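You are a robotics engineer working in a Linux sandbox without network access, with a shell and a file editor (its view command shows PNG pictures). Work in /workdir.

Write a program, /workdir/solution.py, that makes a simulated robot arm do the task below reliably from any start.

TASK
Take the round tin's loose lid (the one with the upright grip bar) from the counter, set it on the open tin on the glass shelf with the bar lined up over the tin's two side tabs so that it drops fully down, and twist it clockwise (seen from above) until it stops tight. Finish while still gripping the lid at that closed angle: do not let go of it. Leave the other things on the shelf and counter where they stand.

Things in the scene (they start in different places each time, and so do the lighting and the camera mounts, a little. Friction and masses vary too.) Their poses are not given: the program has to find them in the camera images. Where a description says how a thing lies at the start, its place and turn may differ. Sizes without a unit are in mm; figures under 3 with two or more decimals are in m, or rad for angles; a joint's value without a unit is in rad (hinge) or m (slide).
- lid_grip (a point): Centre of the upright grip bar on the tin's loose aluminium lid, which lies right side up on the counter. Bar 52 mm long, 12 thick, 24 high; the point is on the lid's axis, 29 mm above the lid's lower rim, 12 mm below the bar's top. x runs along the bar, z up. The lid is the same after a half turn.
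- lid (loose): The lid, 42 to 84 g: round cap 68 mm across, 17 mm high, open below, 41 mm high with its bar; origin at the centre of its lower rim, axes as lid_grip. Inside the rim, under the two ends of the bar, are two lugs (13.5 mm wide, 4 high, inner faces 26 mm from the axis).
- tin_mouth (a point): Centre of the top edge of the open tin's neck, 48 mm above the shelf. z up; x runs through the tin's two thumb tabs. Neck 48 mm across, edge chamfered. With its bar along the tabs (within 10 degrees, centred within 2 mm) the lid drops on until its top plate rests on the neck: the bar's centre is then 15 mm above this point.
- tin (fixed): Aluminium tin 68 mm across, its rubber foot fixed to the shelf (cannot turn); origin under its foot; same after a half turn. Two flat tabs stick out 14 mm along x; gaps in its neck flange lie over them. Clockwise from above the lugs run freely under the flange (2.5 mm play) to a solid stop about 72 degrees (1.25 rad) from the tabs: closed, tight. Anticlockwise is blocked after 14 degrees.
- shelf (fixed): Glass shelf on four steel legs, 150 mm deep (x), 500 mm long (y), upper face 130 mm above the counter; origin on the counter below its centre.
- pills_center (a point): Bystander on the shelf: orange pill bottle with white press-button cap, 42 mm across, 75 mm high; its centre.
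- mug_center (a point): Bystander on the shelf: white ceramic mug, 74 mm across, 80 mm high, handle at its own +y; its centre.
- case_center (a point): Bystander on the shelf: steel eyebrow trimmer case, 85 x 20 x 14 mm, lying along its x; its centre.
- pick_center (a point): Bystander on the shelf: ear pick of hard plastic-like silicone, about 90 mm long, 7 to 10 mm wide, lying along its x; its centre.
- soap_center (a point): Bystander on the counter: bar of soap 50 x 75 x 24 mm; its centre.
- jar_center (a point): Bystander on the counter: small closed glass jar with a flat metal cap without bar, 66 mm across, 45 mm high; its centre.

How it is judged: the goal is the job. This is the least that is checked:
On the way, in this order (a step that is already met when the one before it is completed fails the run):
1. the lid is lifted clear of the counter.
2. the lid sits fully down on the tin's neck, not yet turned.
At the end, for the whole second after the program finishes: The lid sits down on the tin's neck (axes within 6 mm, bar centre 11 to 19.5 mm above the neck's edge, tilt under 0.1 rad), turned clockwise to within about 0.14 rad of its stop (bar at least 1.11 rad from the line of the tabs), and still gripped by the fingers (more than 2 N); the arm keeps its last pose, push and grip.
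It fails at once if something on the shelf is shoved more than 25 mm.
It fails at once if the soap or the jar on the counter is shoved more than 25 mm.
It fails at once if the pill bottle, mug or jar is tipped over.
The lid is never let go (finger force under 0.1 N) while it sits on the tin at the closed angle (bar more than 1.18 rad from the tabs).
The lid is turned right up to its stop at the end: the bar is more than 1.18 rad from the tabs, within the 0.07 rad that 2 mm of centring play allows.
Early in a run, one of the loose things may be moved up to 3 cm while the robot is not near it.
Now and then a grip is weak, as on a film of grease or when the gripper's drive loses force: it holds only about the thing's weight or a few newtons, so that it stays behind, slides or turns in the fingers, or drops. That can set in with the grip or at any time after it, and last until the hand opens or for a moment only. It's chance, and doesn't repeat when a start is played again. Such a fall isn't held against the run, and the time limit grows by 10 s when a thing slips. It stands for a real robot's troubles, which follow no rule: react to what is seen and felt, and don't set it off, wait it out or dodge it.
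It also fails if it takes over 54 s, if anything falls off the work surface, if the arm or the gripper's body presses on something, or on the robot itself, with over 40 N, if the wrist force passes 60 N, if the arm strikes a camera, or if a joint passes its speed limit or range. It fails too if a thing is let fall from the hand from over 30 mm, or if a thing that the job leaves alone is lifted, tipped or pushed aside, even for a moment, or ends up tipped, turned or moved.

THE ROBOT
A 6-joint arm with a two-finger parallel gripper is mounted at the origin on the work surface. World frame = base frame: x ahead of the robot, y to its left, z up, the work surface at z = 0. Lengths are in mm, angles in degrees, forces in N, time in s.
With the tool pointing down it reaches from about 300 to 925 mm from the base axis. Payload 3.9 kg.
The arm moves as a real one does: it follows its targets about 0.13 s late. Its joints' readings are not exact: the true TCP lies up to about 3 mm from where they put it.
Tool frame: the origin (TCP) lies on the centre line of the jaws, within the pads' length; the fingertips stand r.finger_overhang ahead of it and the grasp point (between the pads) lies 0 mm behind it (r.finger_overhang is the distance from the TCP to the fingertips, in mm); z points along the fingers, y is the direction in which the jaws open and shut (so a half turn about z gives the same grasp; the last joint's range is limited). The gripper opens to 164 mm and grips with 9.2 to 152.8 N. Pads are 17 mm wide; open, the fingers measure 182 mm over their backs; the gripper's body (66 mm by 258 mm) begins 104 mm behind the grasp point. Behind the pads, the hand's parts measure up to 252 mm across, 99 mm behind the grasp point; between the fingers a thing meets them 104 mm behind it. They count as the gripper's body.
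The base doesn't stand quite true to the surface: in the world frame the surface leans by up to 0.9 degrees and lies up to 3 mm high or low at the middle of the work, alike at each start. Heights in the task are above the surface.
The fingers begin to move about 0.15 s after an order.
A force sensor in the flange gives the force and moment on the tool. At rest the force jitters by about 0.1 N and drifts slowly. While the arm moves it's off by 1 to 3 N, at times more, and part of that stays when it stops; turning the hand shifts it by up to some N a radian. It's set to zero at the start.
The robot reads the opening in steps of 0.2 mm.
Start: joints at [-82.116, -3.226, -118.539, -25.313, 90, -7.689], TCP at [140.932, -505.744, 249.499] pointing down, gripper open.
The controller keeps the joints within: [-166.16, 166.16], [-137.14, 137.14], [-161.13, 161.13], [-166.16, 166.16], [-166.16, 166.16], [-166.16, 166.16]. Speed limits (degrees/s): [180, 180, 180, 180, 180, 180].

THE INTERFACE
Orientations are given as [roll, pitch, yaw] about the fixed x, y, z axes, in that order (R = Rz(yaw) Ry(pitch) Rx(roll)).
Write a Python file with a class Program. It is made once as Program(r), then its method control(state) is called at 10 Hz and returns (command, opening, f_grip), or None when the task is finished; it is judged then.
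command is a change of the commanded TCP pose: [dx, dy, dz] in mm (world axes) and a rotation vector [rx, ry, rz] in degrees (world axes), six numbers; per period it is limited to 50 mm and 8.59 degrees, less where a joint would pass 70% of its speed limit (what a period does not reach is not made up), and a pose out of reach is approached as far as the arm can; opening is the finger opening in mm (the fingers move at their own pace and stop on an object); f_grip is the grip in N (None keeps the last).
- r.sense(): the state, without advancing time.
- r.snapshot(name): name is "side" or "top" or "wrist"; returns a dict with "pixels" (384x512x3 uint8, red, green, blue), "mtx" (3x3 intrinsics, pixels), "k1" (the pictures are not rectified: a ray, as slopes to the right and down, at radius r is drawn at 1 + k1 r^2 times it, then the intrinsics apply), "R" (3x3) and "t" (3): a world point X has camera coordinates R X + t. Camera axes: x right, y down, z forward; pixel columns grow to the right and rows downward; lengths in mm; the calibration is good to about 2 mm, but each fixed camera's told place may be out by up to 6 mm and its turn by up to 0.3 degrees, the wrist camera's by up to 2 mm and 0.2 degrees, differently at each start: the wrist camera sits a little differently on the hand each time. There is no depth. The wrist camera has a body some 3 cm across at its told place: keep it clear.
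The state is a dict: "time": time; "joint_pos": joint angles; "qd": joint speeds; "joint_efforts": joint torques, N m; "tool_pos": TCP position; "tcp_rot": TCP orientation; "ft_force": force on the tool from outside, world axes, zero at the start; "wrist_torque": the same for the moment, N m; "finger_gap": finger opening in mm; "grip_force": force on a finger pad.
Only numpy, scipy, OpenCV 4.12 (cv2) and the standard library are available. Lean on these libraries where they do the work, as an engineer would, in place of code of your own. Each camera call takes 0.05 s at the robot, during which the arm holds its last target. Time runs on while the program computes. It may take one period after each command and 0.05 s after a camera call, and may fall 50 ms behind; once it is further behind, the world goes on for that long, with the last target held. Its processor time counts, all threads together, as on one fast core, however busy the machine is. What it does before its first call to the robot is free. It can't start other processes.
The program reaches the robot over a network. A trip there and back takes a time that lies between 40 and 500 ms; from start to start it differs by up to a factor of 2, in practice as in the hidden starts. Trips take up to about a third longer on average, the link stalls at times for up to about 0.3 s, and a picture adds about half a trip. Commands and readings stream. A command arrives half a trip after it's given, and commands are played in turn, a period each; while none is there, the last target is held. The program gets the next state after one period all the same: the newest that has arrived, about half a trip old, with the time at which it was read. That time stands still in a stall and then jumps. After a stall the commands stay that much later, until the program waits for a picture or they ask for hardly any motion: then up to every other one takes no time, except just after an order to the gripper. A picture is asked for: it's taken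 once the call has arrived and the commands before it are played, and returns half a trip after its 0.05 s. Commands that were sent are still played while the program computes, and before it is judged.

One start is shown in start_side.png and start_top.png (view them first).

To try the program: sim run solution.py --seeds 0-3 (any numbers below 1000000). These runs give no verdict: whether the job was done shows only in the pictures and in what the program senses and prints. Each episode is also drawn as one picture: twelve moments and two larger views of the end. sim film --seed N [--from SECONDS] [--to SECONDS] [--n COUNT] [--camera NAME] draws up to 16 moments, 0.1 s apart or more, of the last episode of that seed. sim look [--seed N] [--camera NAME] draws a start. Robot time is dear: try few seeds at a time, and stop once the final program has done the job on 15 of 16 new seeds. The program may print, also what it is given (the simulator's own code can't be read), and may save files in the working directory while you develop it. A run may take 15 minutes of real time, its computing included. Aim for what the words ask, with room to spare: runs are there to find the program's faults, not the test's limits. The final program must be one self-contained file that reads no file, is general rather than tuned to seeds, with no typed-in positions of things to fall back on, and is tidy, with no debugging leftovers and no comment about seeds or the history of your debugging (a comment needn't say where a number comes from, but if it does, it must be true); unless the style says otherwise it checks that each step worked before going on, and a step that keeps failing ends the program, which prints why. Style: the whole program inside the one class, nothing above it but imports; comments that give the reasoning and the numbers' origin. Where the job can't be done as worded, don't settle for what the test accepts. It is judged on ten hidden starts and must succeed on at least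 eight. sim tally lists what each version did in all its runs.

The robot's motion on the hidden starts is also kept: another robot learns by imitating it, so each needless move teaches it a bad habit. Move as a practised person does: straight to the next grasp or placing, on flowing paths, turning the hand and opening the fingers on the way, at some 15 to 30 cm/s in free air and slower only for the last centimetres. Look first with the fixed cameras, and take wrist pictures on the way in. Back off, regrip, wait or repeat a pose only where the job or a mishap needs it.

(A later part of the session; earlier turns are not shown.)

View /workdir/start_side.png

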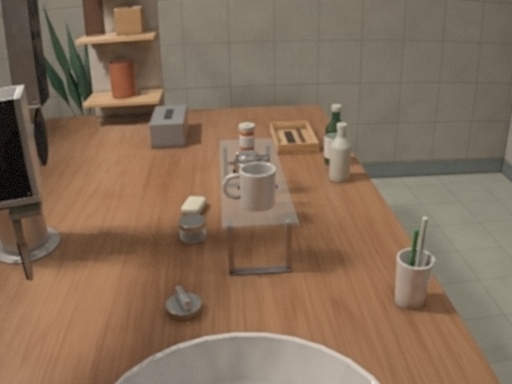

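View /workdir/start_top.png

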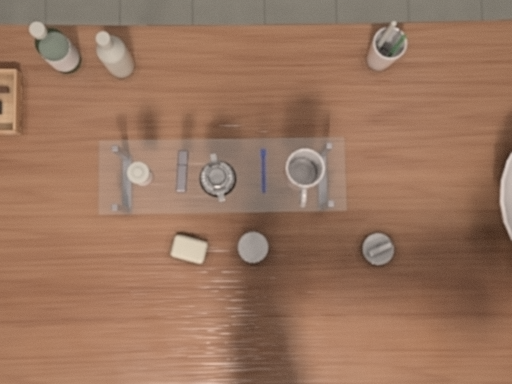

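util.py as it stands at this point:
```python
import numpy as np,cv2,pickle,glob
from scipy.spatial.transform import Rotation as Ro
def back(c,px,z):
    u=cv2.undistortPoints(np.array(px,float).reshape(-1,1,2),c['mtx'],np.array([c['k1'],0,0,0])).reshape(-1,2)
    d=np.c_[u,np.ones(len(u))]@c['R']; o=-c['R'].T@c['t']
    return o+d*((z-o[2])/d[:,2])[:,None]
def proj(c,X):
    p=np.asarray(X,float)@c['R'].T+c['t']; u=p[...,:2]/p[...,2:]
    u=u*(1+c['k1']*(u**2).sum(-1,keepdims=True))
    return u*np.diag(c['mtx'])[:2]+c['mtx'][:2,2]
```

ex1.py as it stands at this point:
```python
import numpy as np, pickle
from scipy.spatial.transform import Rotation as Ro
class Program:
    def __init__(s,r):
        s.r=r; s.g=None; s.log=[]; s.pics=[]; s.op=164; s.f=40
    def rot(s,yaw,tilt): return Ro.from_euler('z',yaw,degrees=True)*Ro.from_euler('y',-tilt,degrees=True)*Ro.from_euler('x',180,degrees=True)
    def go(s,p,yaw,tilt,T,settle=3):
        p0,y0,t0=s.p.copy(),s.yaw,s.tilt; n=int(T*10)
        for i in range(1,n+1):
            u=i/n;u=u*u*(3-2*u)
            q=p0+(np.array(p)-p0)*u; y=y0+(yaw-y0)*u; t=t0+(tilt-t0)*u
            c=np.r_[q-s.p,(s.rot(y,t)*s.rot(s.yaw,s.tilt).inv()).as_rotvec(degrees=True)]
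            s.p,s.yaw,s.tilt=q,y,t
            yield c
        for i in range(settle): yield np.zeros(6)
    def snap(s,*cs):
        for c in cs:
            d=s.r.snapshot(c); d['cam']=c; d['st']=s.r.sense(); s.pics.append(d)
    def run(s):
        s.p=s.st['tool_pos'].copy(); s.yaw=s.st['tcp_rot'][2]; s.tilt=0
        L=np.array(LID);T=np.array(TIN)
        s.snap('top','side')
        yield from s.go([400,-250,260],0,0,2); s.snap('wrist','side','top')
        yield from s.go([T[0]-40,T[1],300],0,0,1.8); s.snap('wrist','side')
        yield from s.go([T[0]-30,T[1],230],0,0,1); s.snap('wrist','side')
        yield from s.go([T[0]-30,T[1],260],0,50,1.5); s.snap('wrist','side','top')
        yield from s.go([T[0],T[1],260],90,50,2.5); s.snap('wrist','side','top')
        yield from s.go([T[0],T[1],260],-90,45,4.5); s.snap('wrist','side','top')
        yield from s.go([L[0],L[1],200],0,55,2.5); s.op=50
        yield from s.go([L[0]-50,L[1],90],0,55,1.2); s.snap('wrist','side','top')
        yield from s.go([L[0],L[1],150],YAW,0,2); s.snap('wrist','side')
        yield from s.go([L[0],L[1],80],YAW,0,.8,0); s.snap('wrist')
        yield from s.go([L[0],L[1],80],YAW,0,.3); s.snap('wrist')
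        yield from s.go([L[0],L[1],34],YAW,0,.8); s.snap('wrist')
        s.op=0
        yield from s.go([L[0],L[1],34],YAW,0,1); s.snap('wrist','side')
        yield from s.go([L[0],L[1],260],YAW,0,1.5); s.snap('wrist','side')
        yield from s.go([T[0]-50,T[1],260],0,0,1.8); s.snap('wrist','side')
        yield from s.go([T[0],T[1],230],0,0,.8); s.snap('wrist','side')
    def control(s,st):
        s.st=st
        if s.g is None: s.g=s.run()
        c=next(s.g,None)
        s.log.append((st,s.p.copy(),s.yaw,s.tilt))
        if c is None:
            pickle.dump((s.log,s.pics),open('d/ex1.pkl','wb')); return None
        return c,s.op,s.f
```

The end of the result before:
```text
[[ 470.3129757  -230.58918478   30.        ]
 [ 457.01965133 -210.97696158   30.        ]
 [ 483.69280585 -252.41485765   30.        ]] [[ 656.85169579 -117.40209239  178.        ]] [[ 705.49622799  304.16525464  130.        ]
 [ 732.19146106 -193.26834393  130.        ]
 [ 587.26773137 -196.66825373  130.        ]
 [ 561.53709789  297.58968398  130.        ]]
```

```bash
cd /workdir; sed -i '2a LID=[470.3,-231];TIN=[657,-117.4];YAW=-57' ex1.py; sim run ex1.py --seeds 1; python3 - <<'E'
from util import *
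log,pics=pickle.load(open('d/ex1.pkl','rb'))
for cam,n in(('wrist',4),('side',4),('top',3)):
    im=[p['pixels'] for p in pics if p['cam']==cam]
    while len(im)%n: im.append(im[0]*0)
    cv2.imwrite(f'v_{cam}.png',np.vstack([np.hstack(im[i:i+n]) for i in range(0,len(im),n)])[...,::-1])
print(pics[0].keys())
E
```

View /workdir/v_wrist.png

View /workdir/v_side.png

View /workdir/v_top.png

```text
seed 1: stopped at 19.92 s: the arm or the gripper's body pressed on something with over 40 N (19.92 s)
  peaks (forces smoothed over 0.04 s; joint_speed as a share of its limit): {'wrist_N': 18.18, 'joint_speed': 0.66}
seed 1 drawn, picture: /workdir/pics/film_5_1.png
1 run
Traceback (most recent call last):
  File "<stdin>", line 2, in <module>
FileNotFoundError: [Errno 2] No such file or directory: 'd/ex1.pkl'
```

```text
The path /workdir/v_wrist.png does not exist. Please provide a valid path.
```

```text
The path /workdir/v_side.png does not exist. Please provide a valid path.
```

```text
The path /workdir/v_top.png does not exist. Please provide a valid path.
```

View /workdir/pics/film_5_1.png

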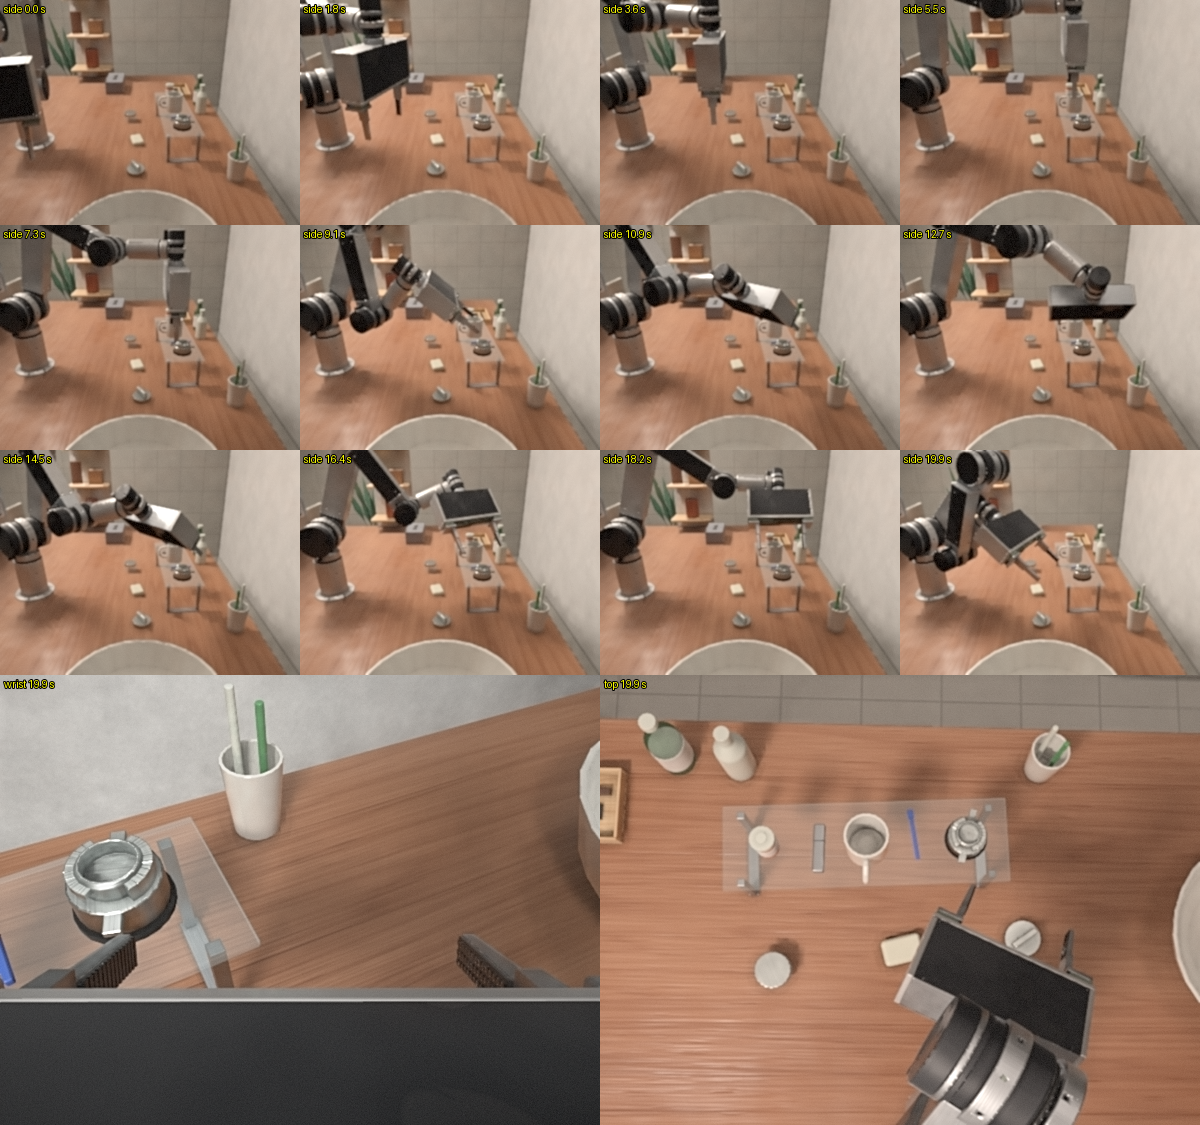

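```bash
cd /workdir; sim film --seed 1 --from 19.9 --to 19.92 --n 1 --camera side;  sim film --seed 1 --from 7.3 --to 9.6 --n 4 --camera side
python3 - <<'E'
s=open('ex1.py').read()
s=s.replace("""        yield from s.go([T[0],T[1],260],90,50,2.5); s.snap('wrist','side','top')
        yield from s.go([T[0],T[1],260],-90,45,4.5); s.snap('wrist','side','top')
        yield from s.go([L[0],L[1],200],0,55,2.5); s.op=50
        yield from s.go([L[0]-50,L[1],90],0,55,1.2); s.snap('wrist','side','top')
""","""        yield from s.go([T[0],T[1],260],-70,40,2.5); s.snap('wrist','side','top')
        yield from s.go([L[0]+40,L[1],250],0,10,2.); s.op=50
        yield from s.go([L[0]-20,L[1],120],0,25,1.2); s.snap('wrist','side','top')
""")
s=s.replace("s.pics.append(d)","s.pics.append(d)\n        pickle.dump((s.log,s.pics),open('d/ex1.pkl','wb'))")
open('ex1.py','w').write(s)
E
sim run ex1.py --seeds 1; python3 - <<'E'
from util import *
log,pics=pickle.load(open('d/ex1.pkl','rb'))
for cam,n in(('wrist',4),('side',4),('top',3)):
    im=[p['pixels'] for p in pics if p['cam']==cam]
    while len(im)%n: im.append(im[0]*0)
    cv2.imwrite(f'v_{cam}.png',np.vstack([np.hstack(im[i:i+n]) for i in range(0,len(im),n)])[...,::-1])
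print(pics[0].keys())
E
```

View /workdir/v_wrist.png

View /workdir/v_side.png

View /workdir/v_top.png

```text
picture: /workdir/pics/part_0_1.png
picture: /workdir/pics/part_1_1.png
seed 1: ran (31.77 s, 0.06 s of it while the program computed)
  peaks (forces smoothed over 0.04 s; joint_speed as a share of its limit): {'wrist_N': 1.35, 'joint_speed': 0.58}
seed 1 drawn, picture: /workdir/pics/film_6_1.png
1 run
dict_keys(['pixels', 'mtx', 'k1', 'R', 't', 'cam', 'st'])
```

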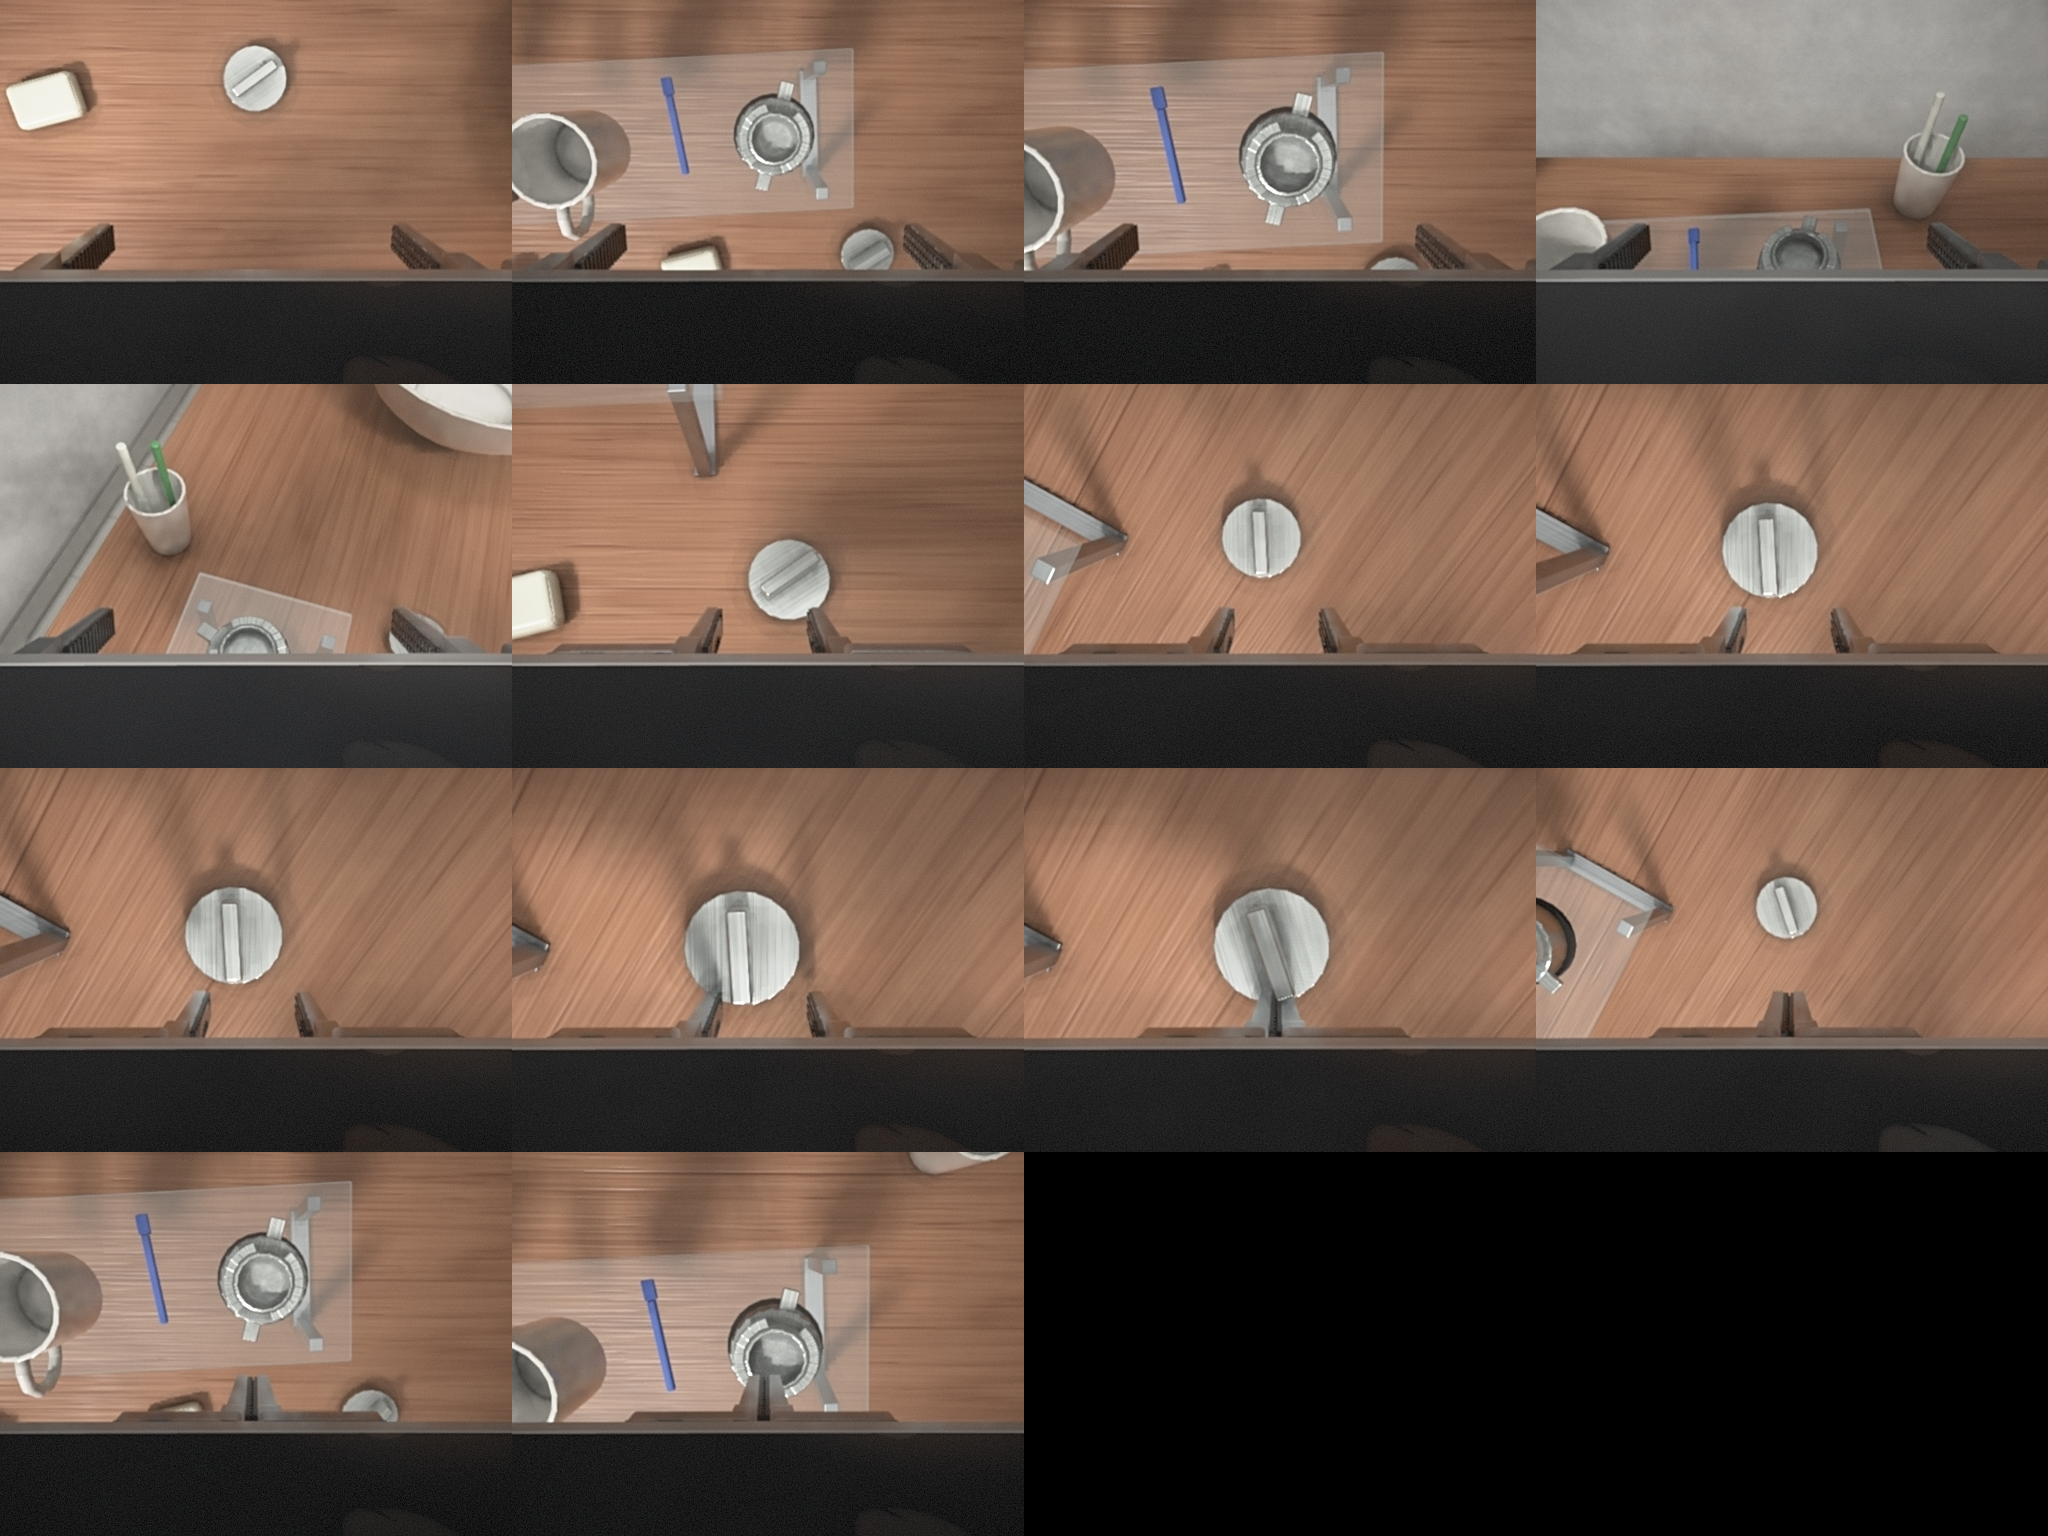

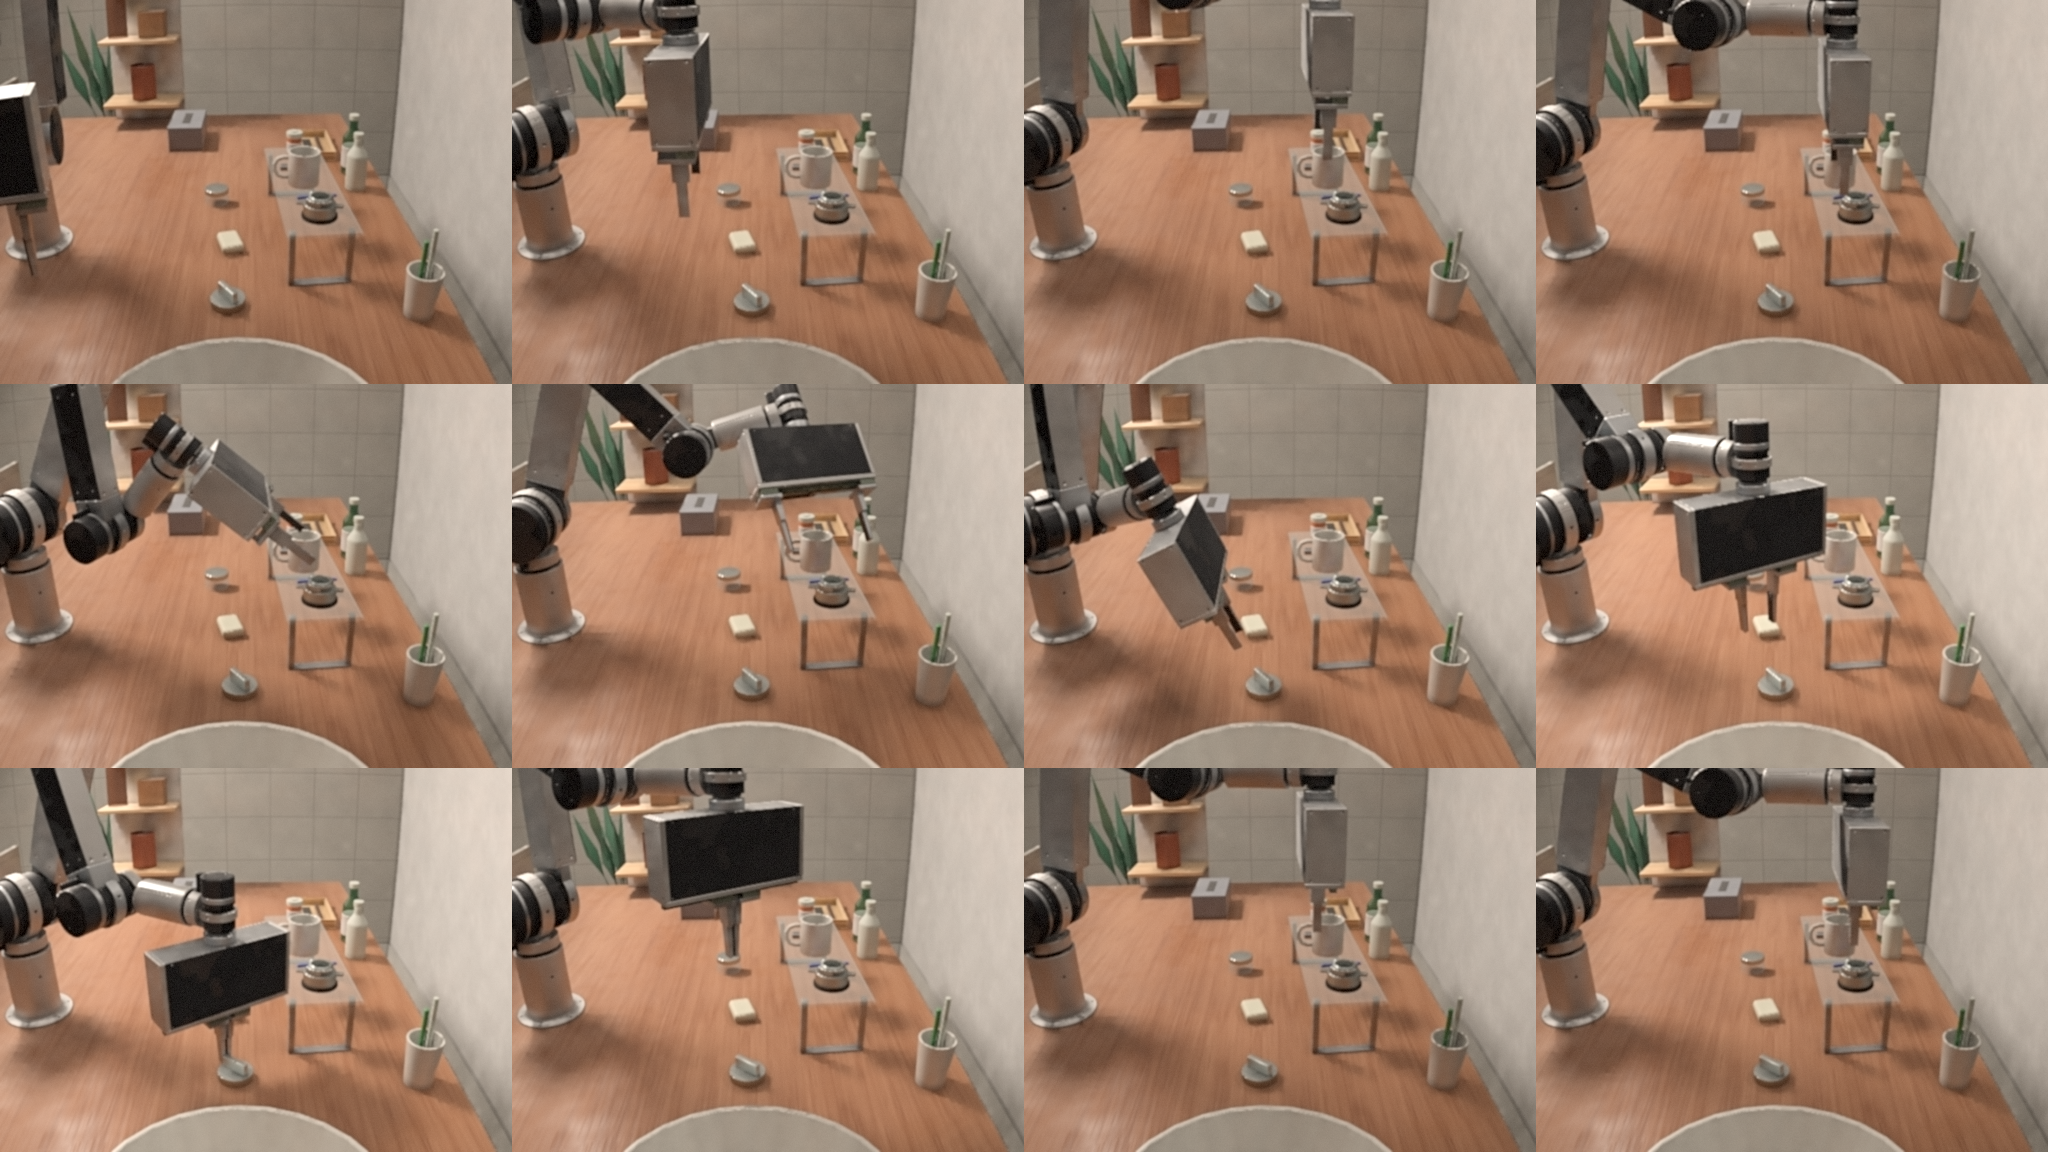

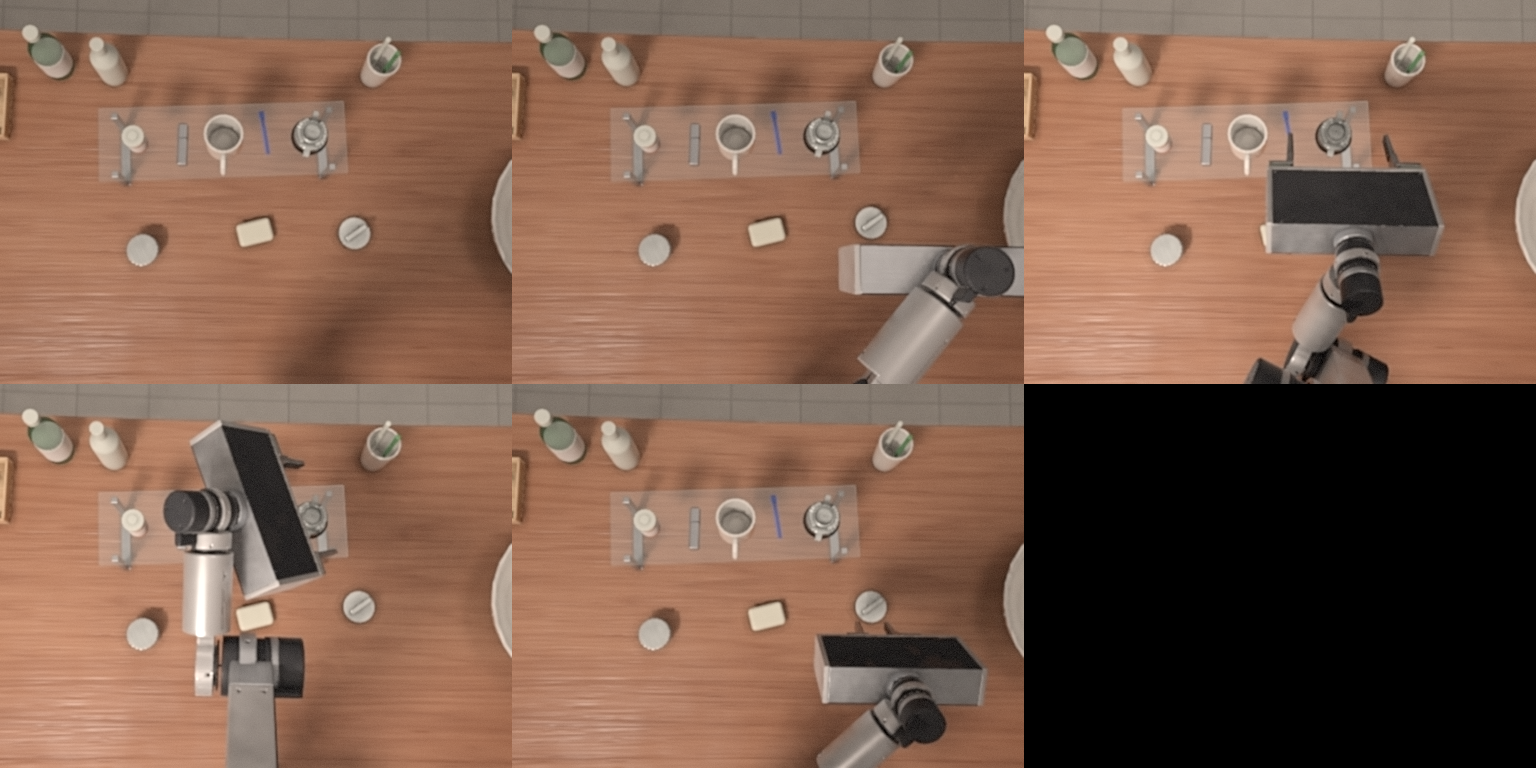

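```bash
cd /workdir; cat > kin.py <<'E'
from util import *
from scipy.optimize import least_squares
log,pics=pickle.load(open('d/ex1.pkl','rb'))
Q=np.radians([l[0]['joint_pos'] for l in log]);P=np.array([l[0]['tool_pos'] for l in log]);R=Ro.from_euler('xyz',[l[0]['tcp_rot'] for l in log],degrees=True).as_matrix()
for i in range(0,len(Q),15): print(round(log[i][0]['time'],2),np.degrees(Q[i]).round(1),P[i].round(1),log[i][1].round(1),np.round(log[i][2:],1),log[i][0]['ft_force'].round(1),log[i][0]['wrist_torque'].round(2),log[i][0]['finger_gap'],log[i][0]['grip_force'])
er=np.c_[np.cos(Q[:,0]),np.sin(Q[:,0]),0*Q[:,0]];et=np.c_[-np.sin(Q[:,0]),np.cos(Q[:,0]),0*Q[:,0]];ez=np.tile([0,0,1.],(len(Q),1))
a2=Q[:,1];a3=a2-Q[:,2];a4=a3+Q[:,3]
cols=[er,et,ez]
for a in(a2,a3,a4):
    cols+= [er*np.sin(a)[:,None]+ez*np.cos(a)[:,None], er*np.cos(a)[:,None]-ez*np.sin(a)[:,None]]
cols+=[R[:,:,2]]
A=np.stack(cols,-1).reshape(-1,len(cols)); x=np.linalg.lstsq(A,P.ravel(),rcond=None)[0]
print(x.round(2),np.abs(A@x-P.ravel()).max())
u=cols[7];n=cols[8]
print(np.c_[np.degrees(Q[:,4:]),(R[:,:,2]*u).sum(1),(R[:,:,2]*n).sum(1),(R[:,:,2]*et).sum(1),(R[:,:,0]*u).sum(1),(R[:,:,1]*u).sum(1)][::25].round(3))
w=[p for p in pics if p['cam']=='wrist']
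for p in w:
    st=p['st'];Rt=Ro.from_euler('xyz',st['tcp_rot'],degrees=True).as_matrix()
    print(st['time'],(Rt.T@(-p['R'].T@p['t']-st['tool_pos'])).round(2))
def crop(p,x,y,h,s): return cv2.resize(p['pixels'][y-h:y+h,x-h:x+h],(s,s),interpolation=cv2.INTER_CUBIC)
t=[p for p in pics if p['cam']=='top'][0];sd=[p for p in pics if p['cam']=='side'][0]
cv2.imwrite('v.png',np.vstack([np.hstack([crop(w[2],265,160,80,640),crop(w[13],265,200,80,640),crop(w[9],230,180,80,640)]),np.hstack([crop(t,311,133,40,640),crop(sd,320,205,40,640),crop(w[3],265,250,80,640)])])[...,::-1])
E
python3 kin.py
```

View /workdir/v.png

View /workdir/pics/part_0_1.png

```text
0.0 [ -82.1   -3.2 -118.5  -25.3   90.    -7.7] [ 140.9 -505.6  249.3] [ 142.8 -503.7  249.4] [-73.9   0. ] [0. 0. 0.] [0.01 0.01 0.  ] 164.052 0.0
1.79 [ -53.9  -13.5 -125.5  -22.1   90.   -32.1] [ 324.4 -325.1  257.1] [ 373.1 -276.6  258.9] [-7.7  0. ] [1.1 5.3 0.7] [ 0.04 -0.04  0.09] 164.052 0.0
3.79 [ -35.2   -8.6 -120.   -21.4   90.   -35.2] [ 441.1 -225.4  267.8] [ 490.5 -194.7  276.7] [0. 0.] [ 1.7  6.5 -0.1] [0.02 0.03 0.1 ] 164.052 0.0
5.63 [-17.2   8.1 -97.9 -16.   90.  -17.2] [ 617.  -117.6  300.2] [ 618.  -117.4  292.7] [0. 0.] [1.9 7.  0.4] [ 0.05 -0.02  0.12] 164.052 0.0
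7.45 [ -17.    12.6 -105.   -28.4   90.2  -17. ] [ 627.  -117.   229.7] [ 627.  -117.4  235.3] [0.  8.8] [2.2 6.8 0.2] [ 0.07 -0.04  0.13] 164.052 0.0
8.97 [ -25.9   30.1 -142.1 -129.1  109.5  -17.4] [ 627.2 -117.1  260.3] [ 627.1 -117.4  260. ] [-0.3 50. ] [-3.2  6.6  2.2] [-0.05  1.81  0.08] 164.052 0.0
10.96 [  -7.6   25.1 -134.4 -110.    69.8   22.1] [ 642.7 -117.7  258.3] [ 648.1 -117.4  260. ] [-49.3  43. ] [-1.7  6.3  3.1] [0.98 1.33 0.01] 164.052 0.0
12.95 [  -1.    17.8 -117.9  -62.5   53.2   63.3] [ 657.1 -117.5  260.7] [ 648.1 -124.3  259.4] [-65.7  38.2] [-0.9  4.7  3.2] [1.42 0.49 0.  ] 164.052 0.0
14.45 [ -31.2   -0.5 -127.6  -51.2   94.8  -19.3] [ 534.1 -212.7  251.4] [ 514.4 -227.8  250.3] [-2.  10.8] [0.3 6.5 1. ] [0.11 0.6  0.1 ] 164.052 0.0
15.95 [ -40.5    4.6 -143.1  -72.4  102.2  -38.9] [ 475.8 -232.3  173.2] [ 454.7 -231.   129.6] [ 0.  23.9] [0.6 6.1 1.8] [-0.01  0.76  0.1 ] 71.176 0.0
17.96 [ -38.9   13.6 -149.5  -89.5   97.   -21.8] [ 455.4 -230.9  127.5] [ 460.3 -231.   135. ] [-28.5  12.5] [0.5 5.9 0.3] [0.21 0.71 0.08] 49.91 0.0
19.79 [ -33.9    5.9 -128.7  -44.6   90.    23.1] [ 470.3 -231.1  150.1] [ 470.3 -231.   139.1] [-57.   0.] [ 1.3  1.3 -0.7] [0.03 0.   0.02] 49.91 0.0
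21.62 [ -33.9   15.9 -133.5  -59.5   90.    23.1] [ 470.4 -231.2   79.7] [ 470.3 -231.    65.4] [-57.   0.] [1.  0.8 0.6] [ 0.   -0.01  0.02] 49.91 0.0
23.29 [ -33.9   23.7 -135.4  -69.2   90.    23.1] [ 470.3 -231.1   34.2] [ 470.3 -231.    34. ] [-57.   0.] [1.2 1.5 0.8] [0.01 0.01 0.02] 4.123 0.8862986066378653
25.13 [ -33.9   10.7 -131.4  -52.1   90.    23.1] [ 470.1 -231.   113.7] [ 470.3 -231.   180.4] [-57.   0.] [ 1.9  1.9 -0.6] [ 0.01 -0.01  0.03] 0.434 0.0
26.98 [ -32.7   -3.4 -116.8  -23.4   90.    20.7] [ 478.6 -224.1  260.3] [ 505.7 -201.5  260. ] [-42.2   0. ] [1.5 2.3 0. ] [ 0.08 -0.08  0.03] 0.434 0.0
28.48 [ -17.8    8.4 -104.4  -22.8   90.   -16.6] [ 604.5 -119.8  260.3] [ 607.  -117.4  260. ] [0. 0.] [2.7 6.6 0.5] [ 0.1  -0.07  0.11] 0.434 0.0
[  0.    70.23 273.52 422.98  -0.   355.59   0.   222.65  -0.   294.29] 6.821210263296962e-13
[[ 9.00010e+01 -7.68800e+00  0.00000e+00  1.00000e+00  0.00000e+00
   9.91000e-01  1.34000e-01]
 [ 9.00010e+01 -4.05690e+01  0.00000e+00  1.00000e+00  0.00000e+00
   7.60000e-01  6.50000e-01]
 [ 8.99970e+01 -1.71120e+01  0.00000e+00  1.00000e+00 -0.00000e+00
   9.56000e-01  2.94000e-01]
 [ 1.09549e+02 -1.74220e+01  0.00000e+00  9.42000e-01  3.35000e-01
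   9.54000e-01  2.99000e-01]
 [ 5.34320e+01  6.15040e+01  0.00000e+00  8.03000e-01 -5.96000e-01
   4.77000e-01 -8.79000e-01]
 [ 9.56490e+01 -3.38250e+01 -0.00000e+00  9.95000e-01  9.80000e-02
   8.31000e-01  5.57000e-01]
 [ 9.69650e+01 -2.17820e+01  0.00000e+00  9.93000e-01  1.21000e-01
   9.29000e-01  3.71000e-01]
 [ 9.00020e+01  2.31250e+01 -0.00000e+00  1.00000e+00  0.00000e+00
   9.20000e-01 -3.93000e-01]
 [ 9.00080e+01  2.31260e+01  0.00000e+00  1.00000e+00  0.00000e+00
   9.20000e-01 -3.93000e-01]
 [ 9.00050e+01  2.07120e+01 -0.00000e+00  1.00000e+00  0.00000e+00
   9.35000e-01 -3.54000e-01]
 [ 8.99950e+01 -1.62850e+01  0.00000e+00  1.00000e+00 -0.00000e+00
   9.60000e-01  2.80000e-01]]
2.7667 [  80.57   -1.15 -223.55]
5.35 [  80.62   -1.16 -223.57]
7.0083 [  80.63   -1.15 -223.68]
9.125 [  80.69   -1.27 -223.51]
12.4333 [  80.52   -1.12 -223.46]
16.7417 [  80.77   -1.06 -223.68]
19.5333 [  80.53   -1.2  -223.52]
20.65 [  80.72   -1.18 -227.2 ]
21.4167 [  80.64   -1.14 -223.61]
22.7 [  80.64   -1.16 -223.66]
24.1667 [  80.66   -1.14 -223.61]
26.3 [  80.59   -1.12 -223.42]
28.775 [  80.54   -1.01 -223.6 ]
30.2167 [  80.62   -1.18 -223.63]
```

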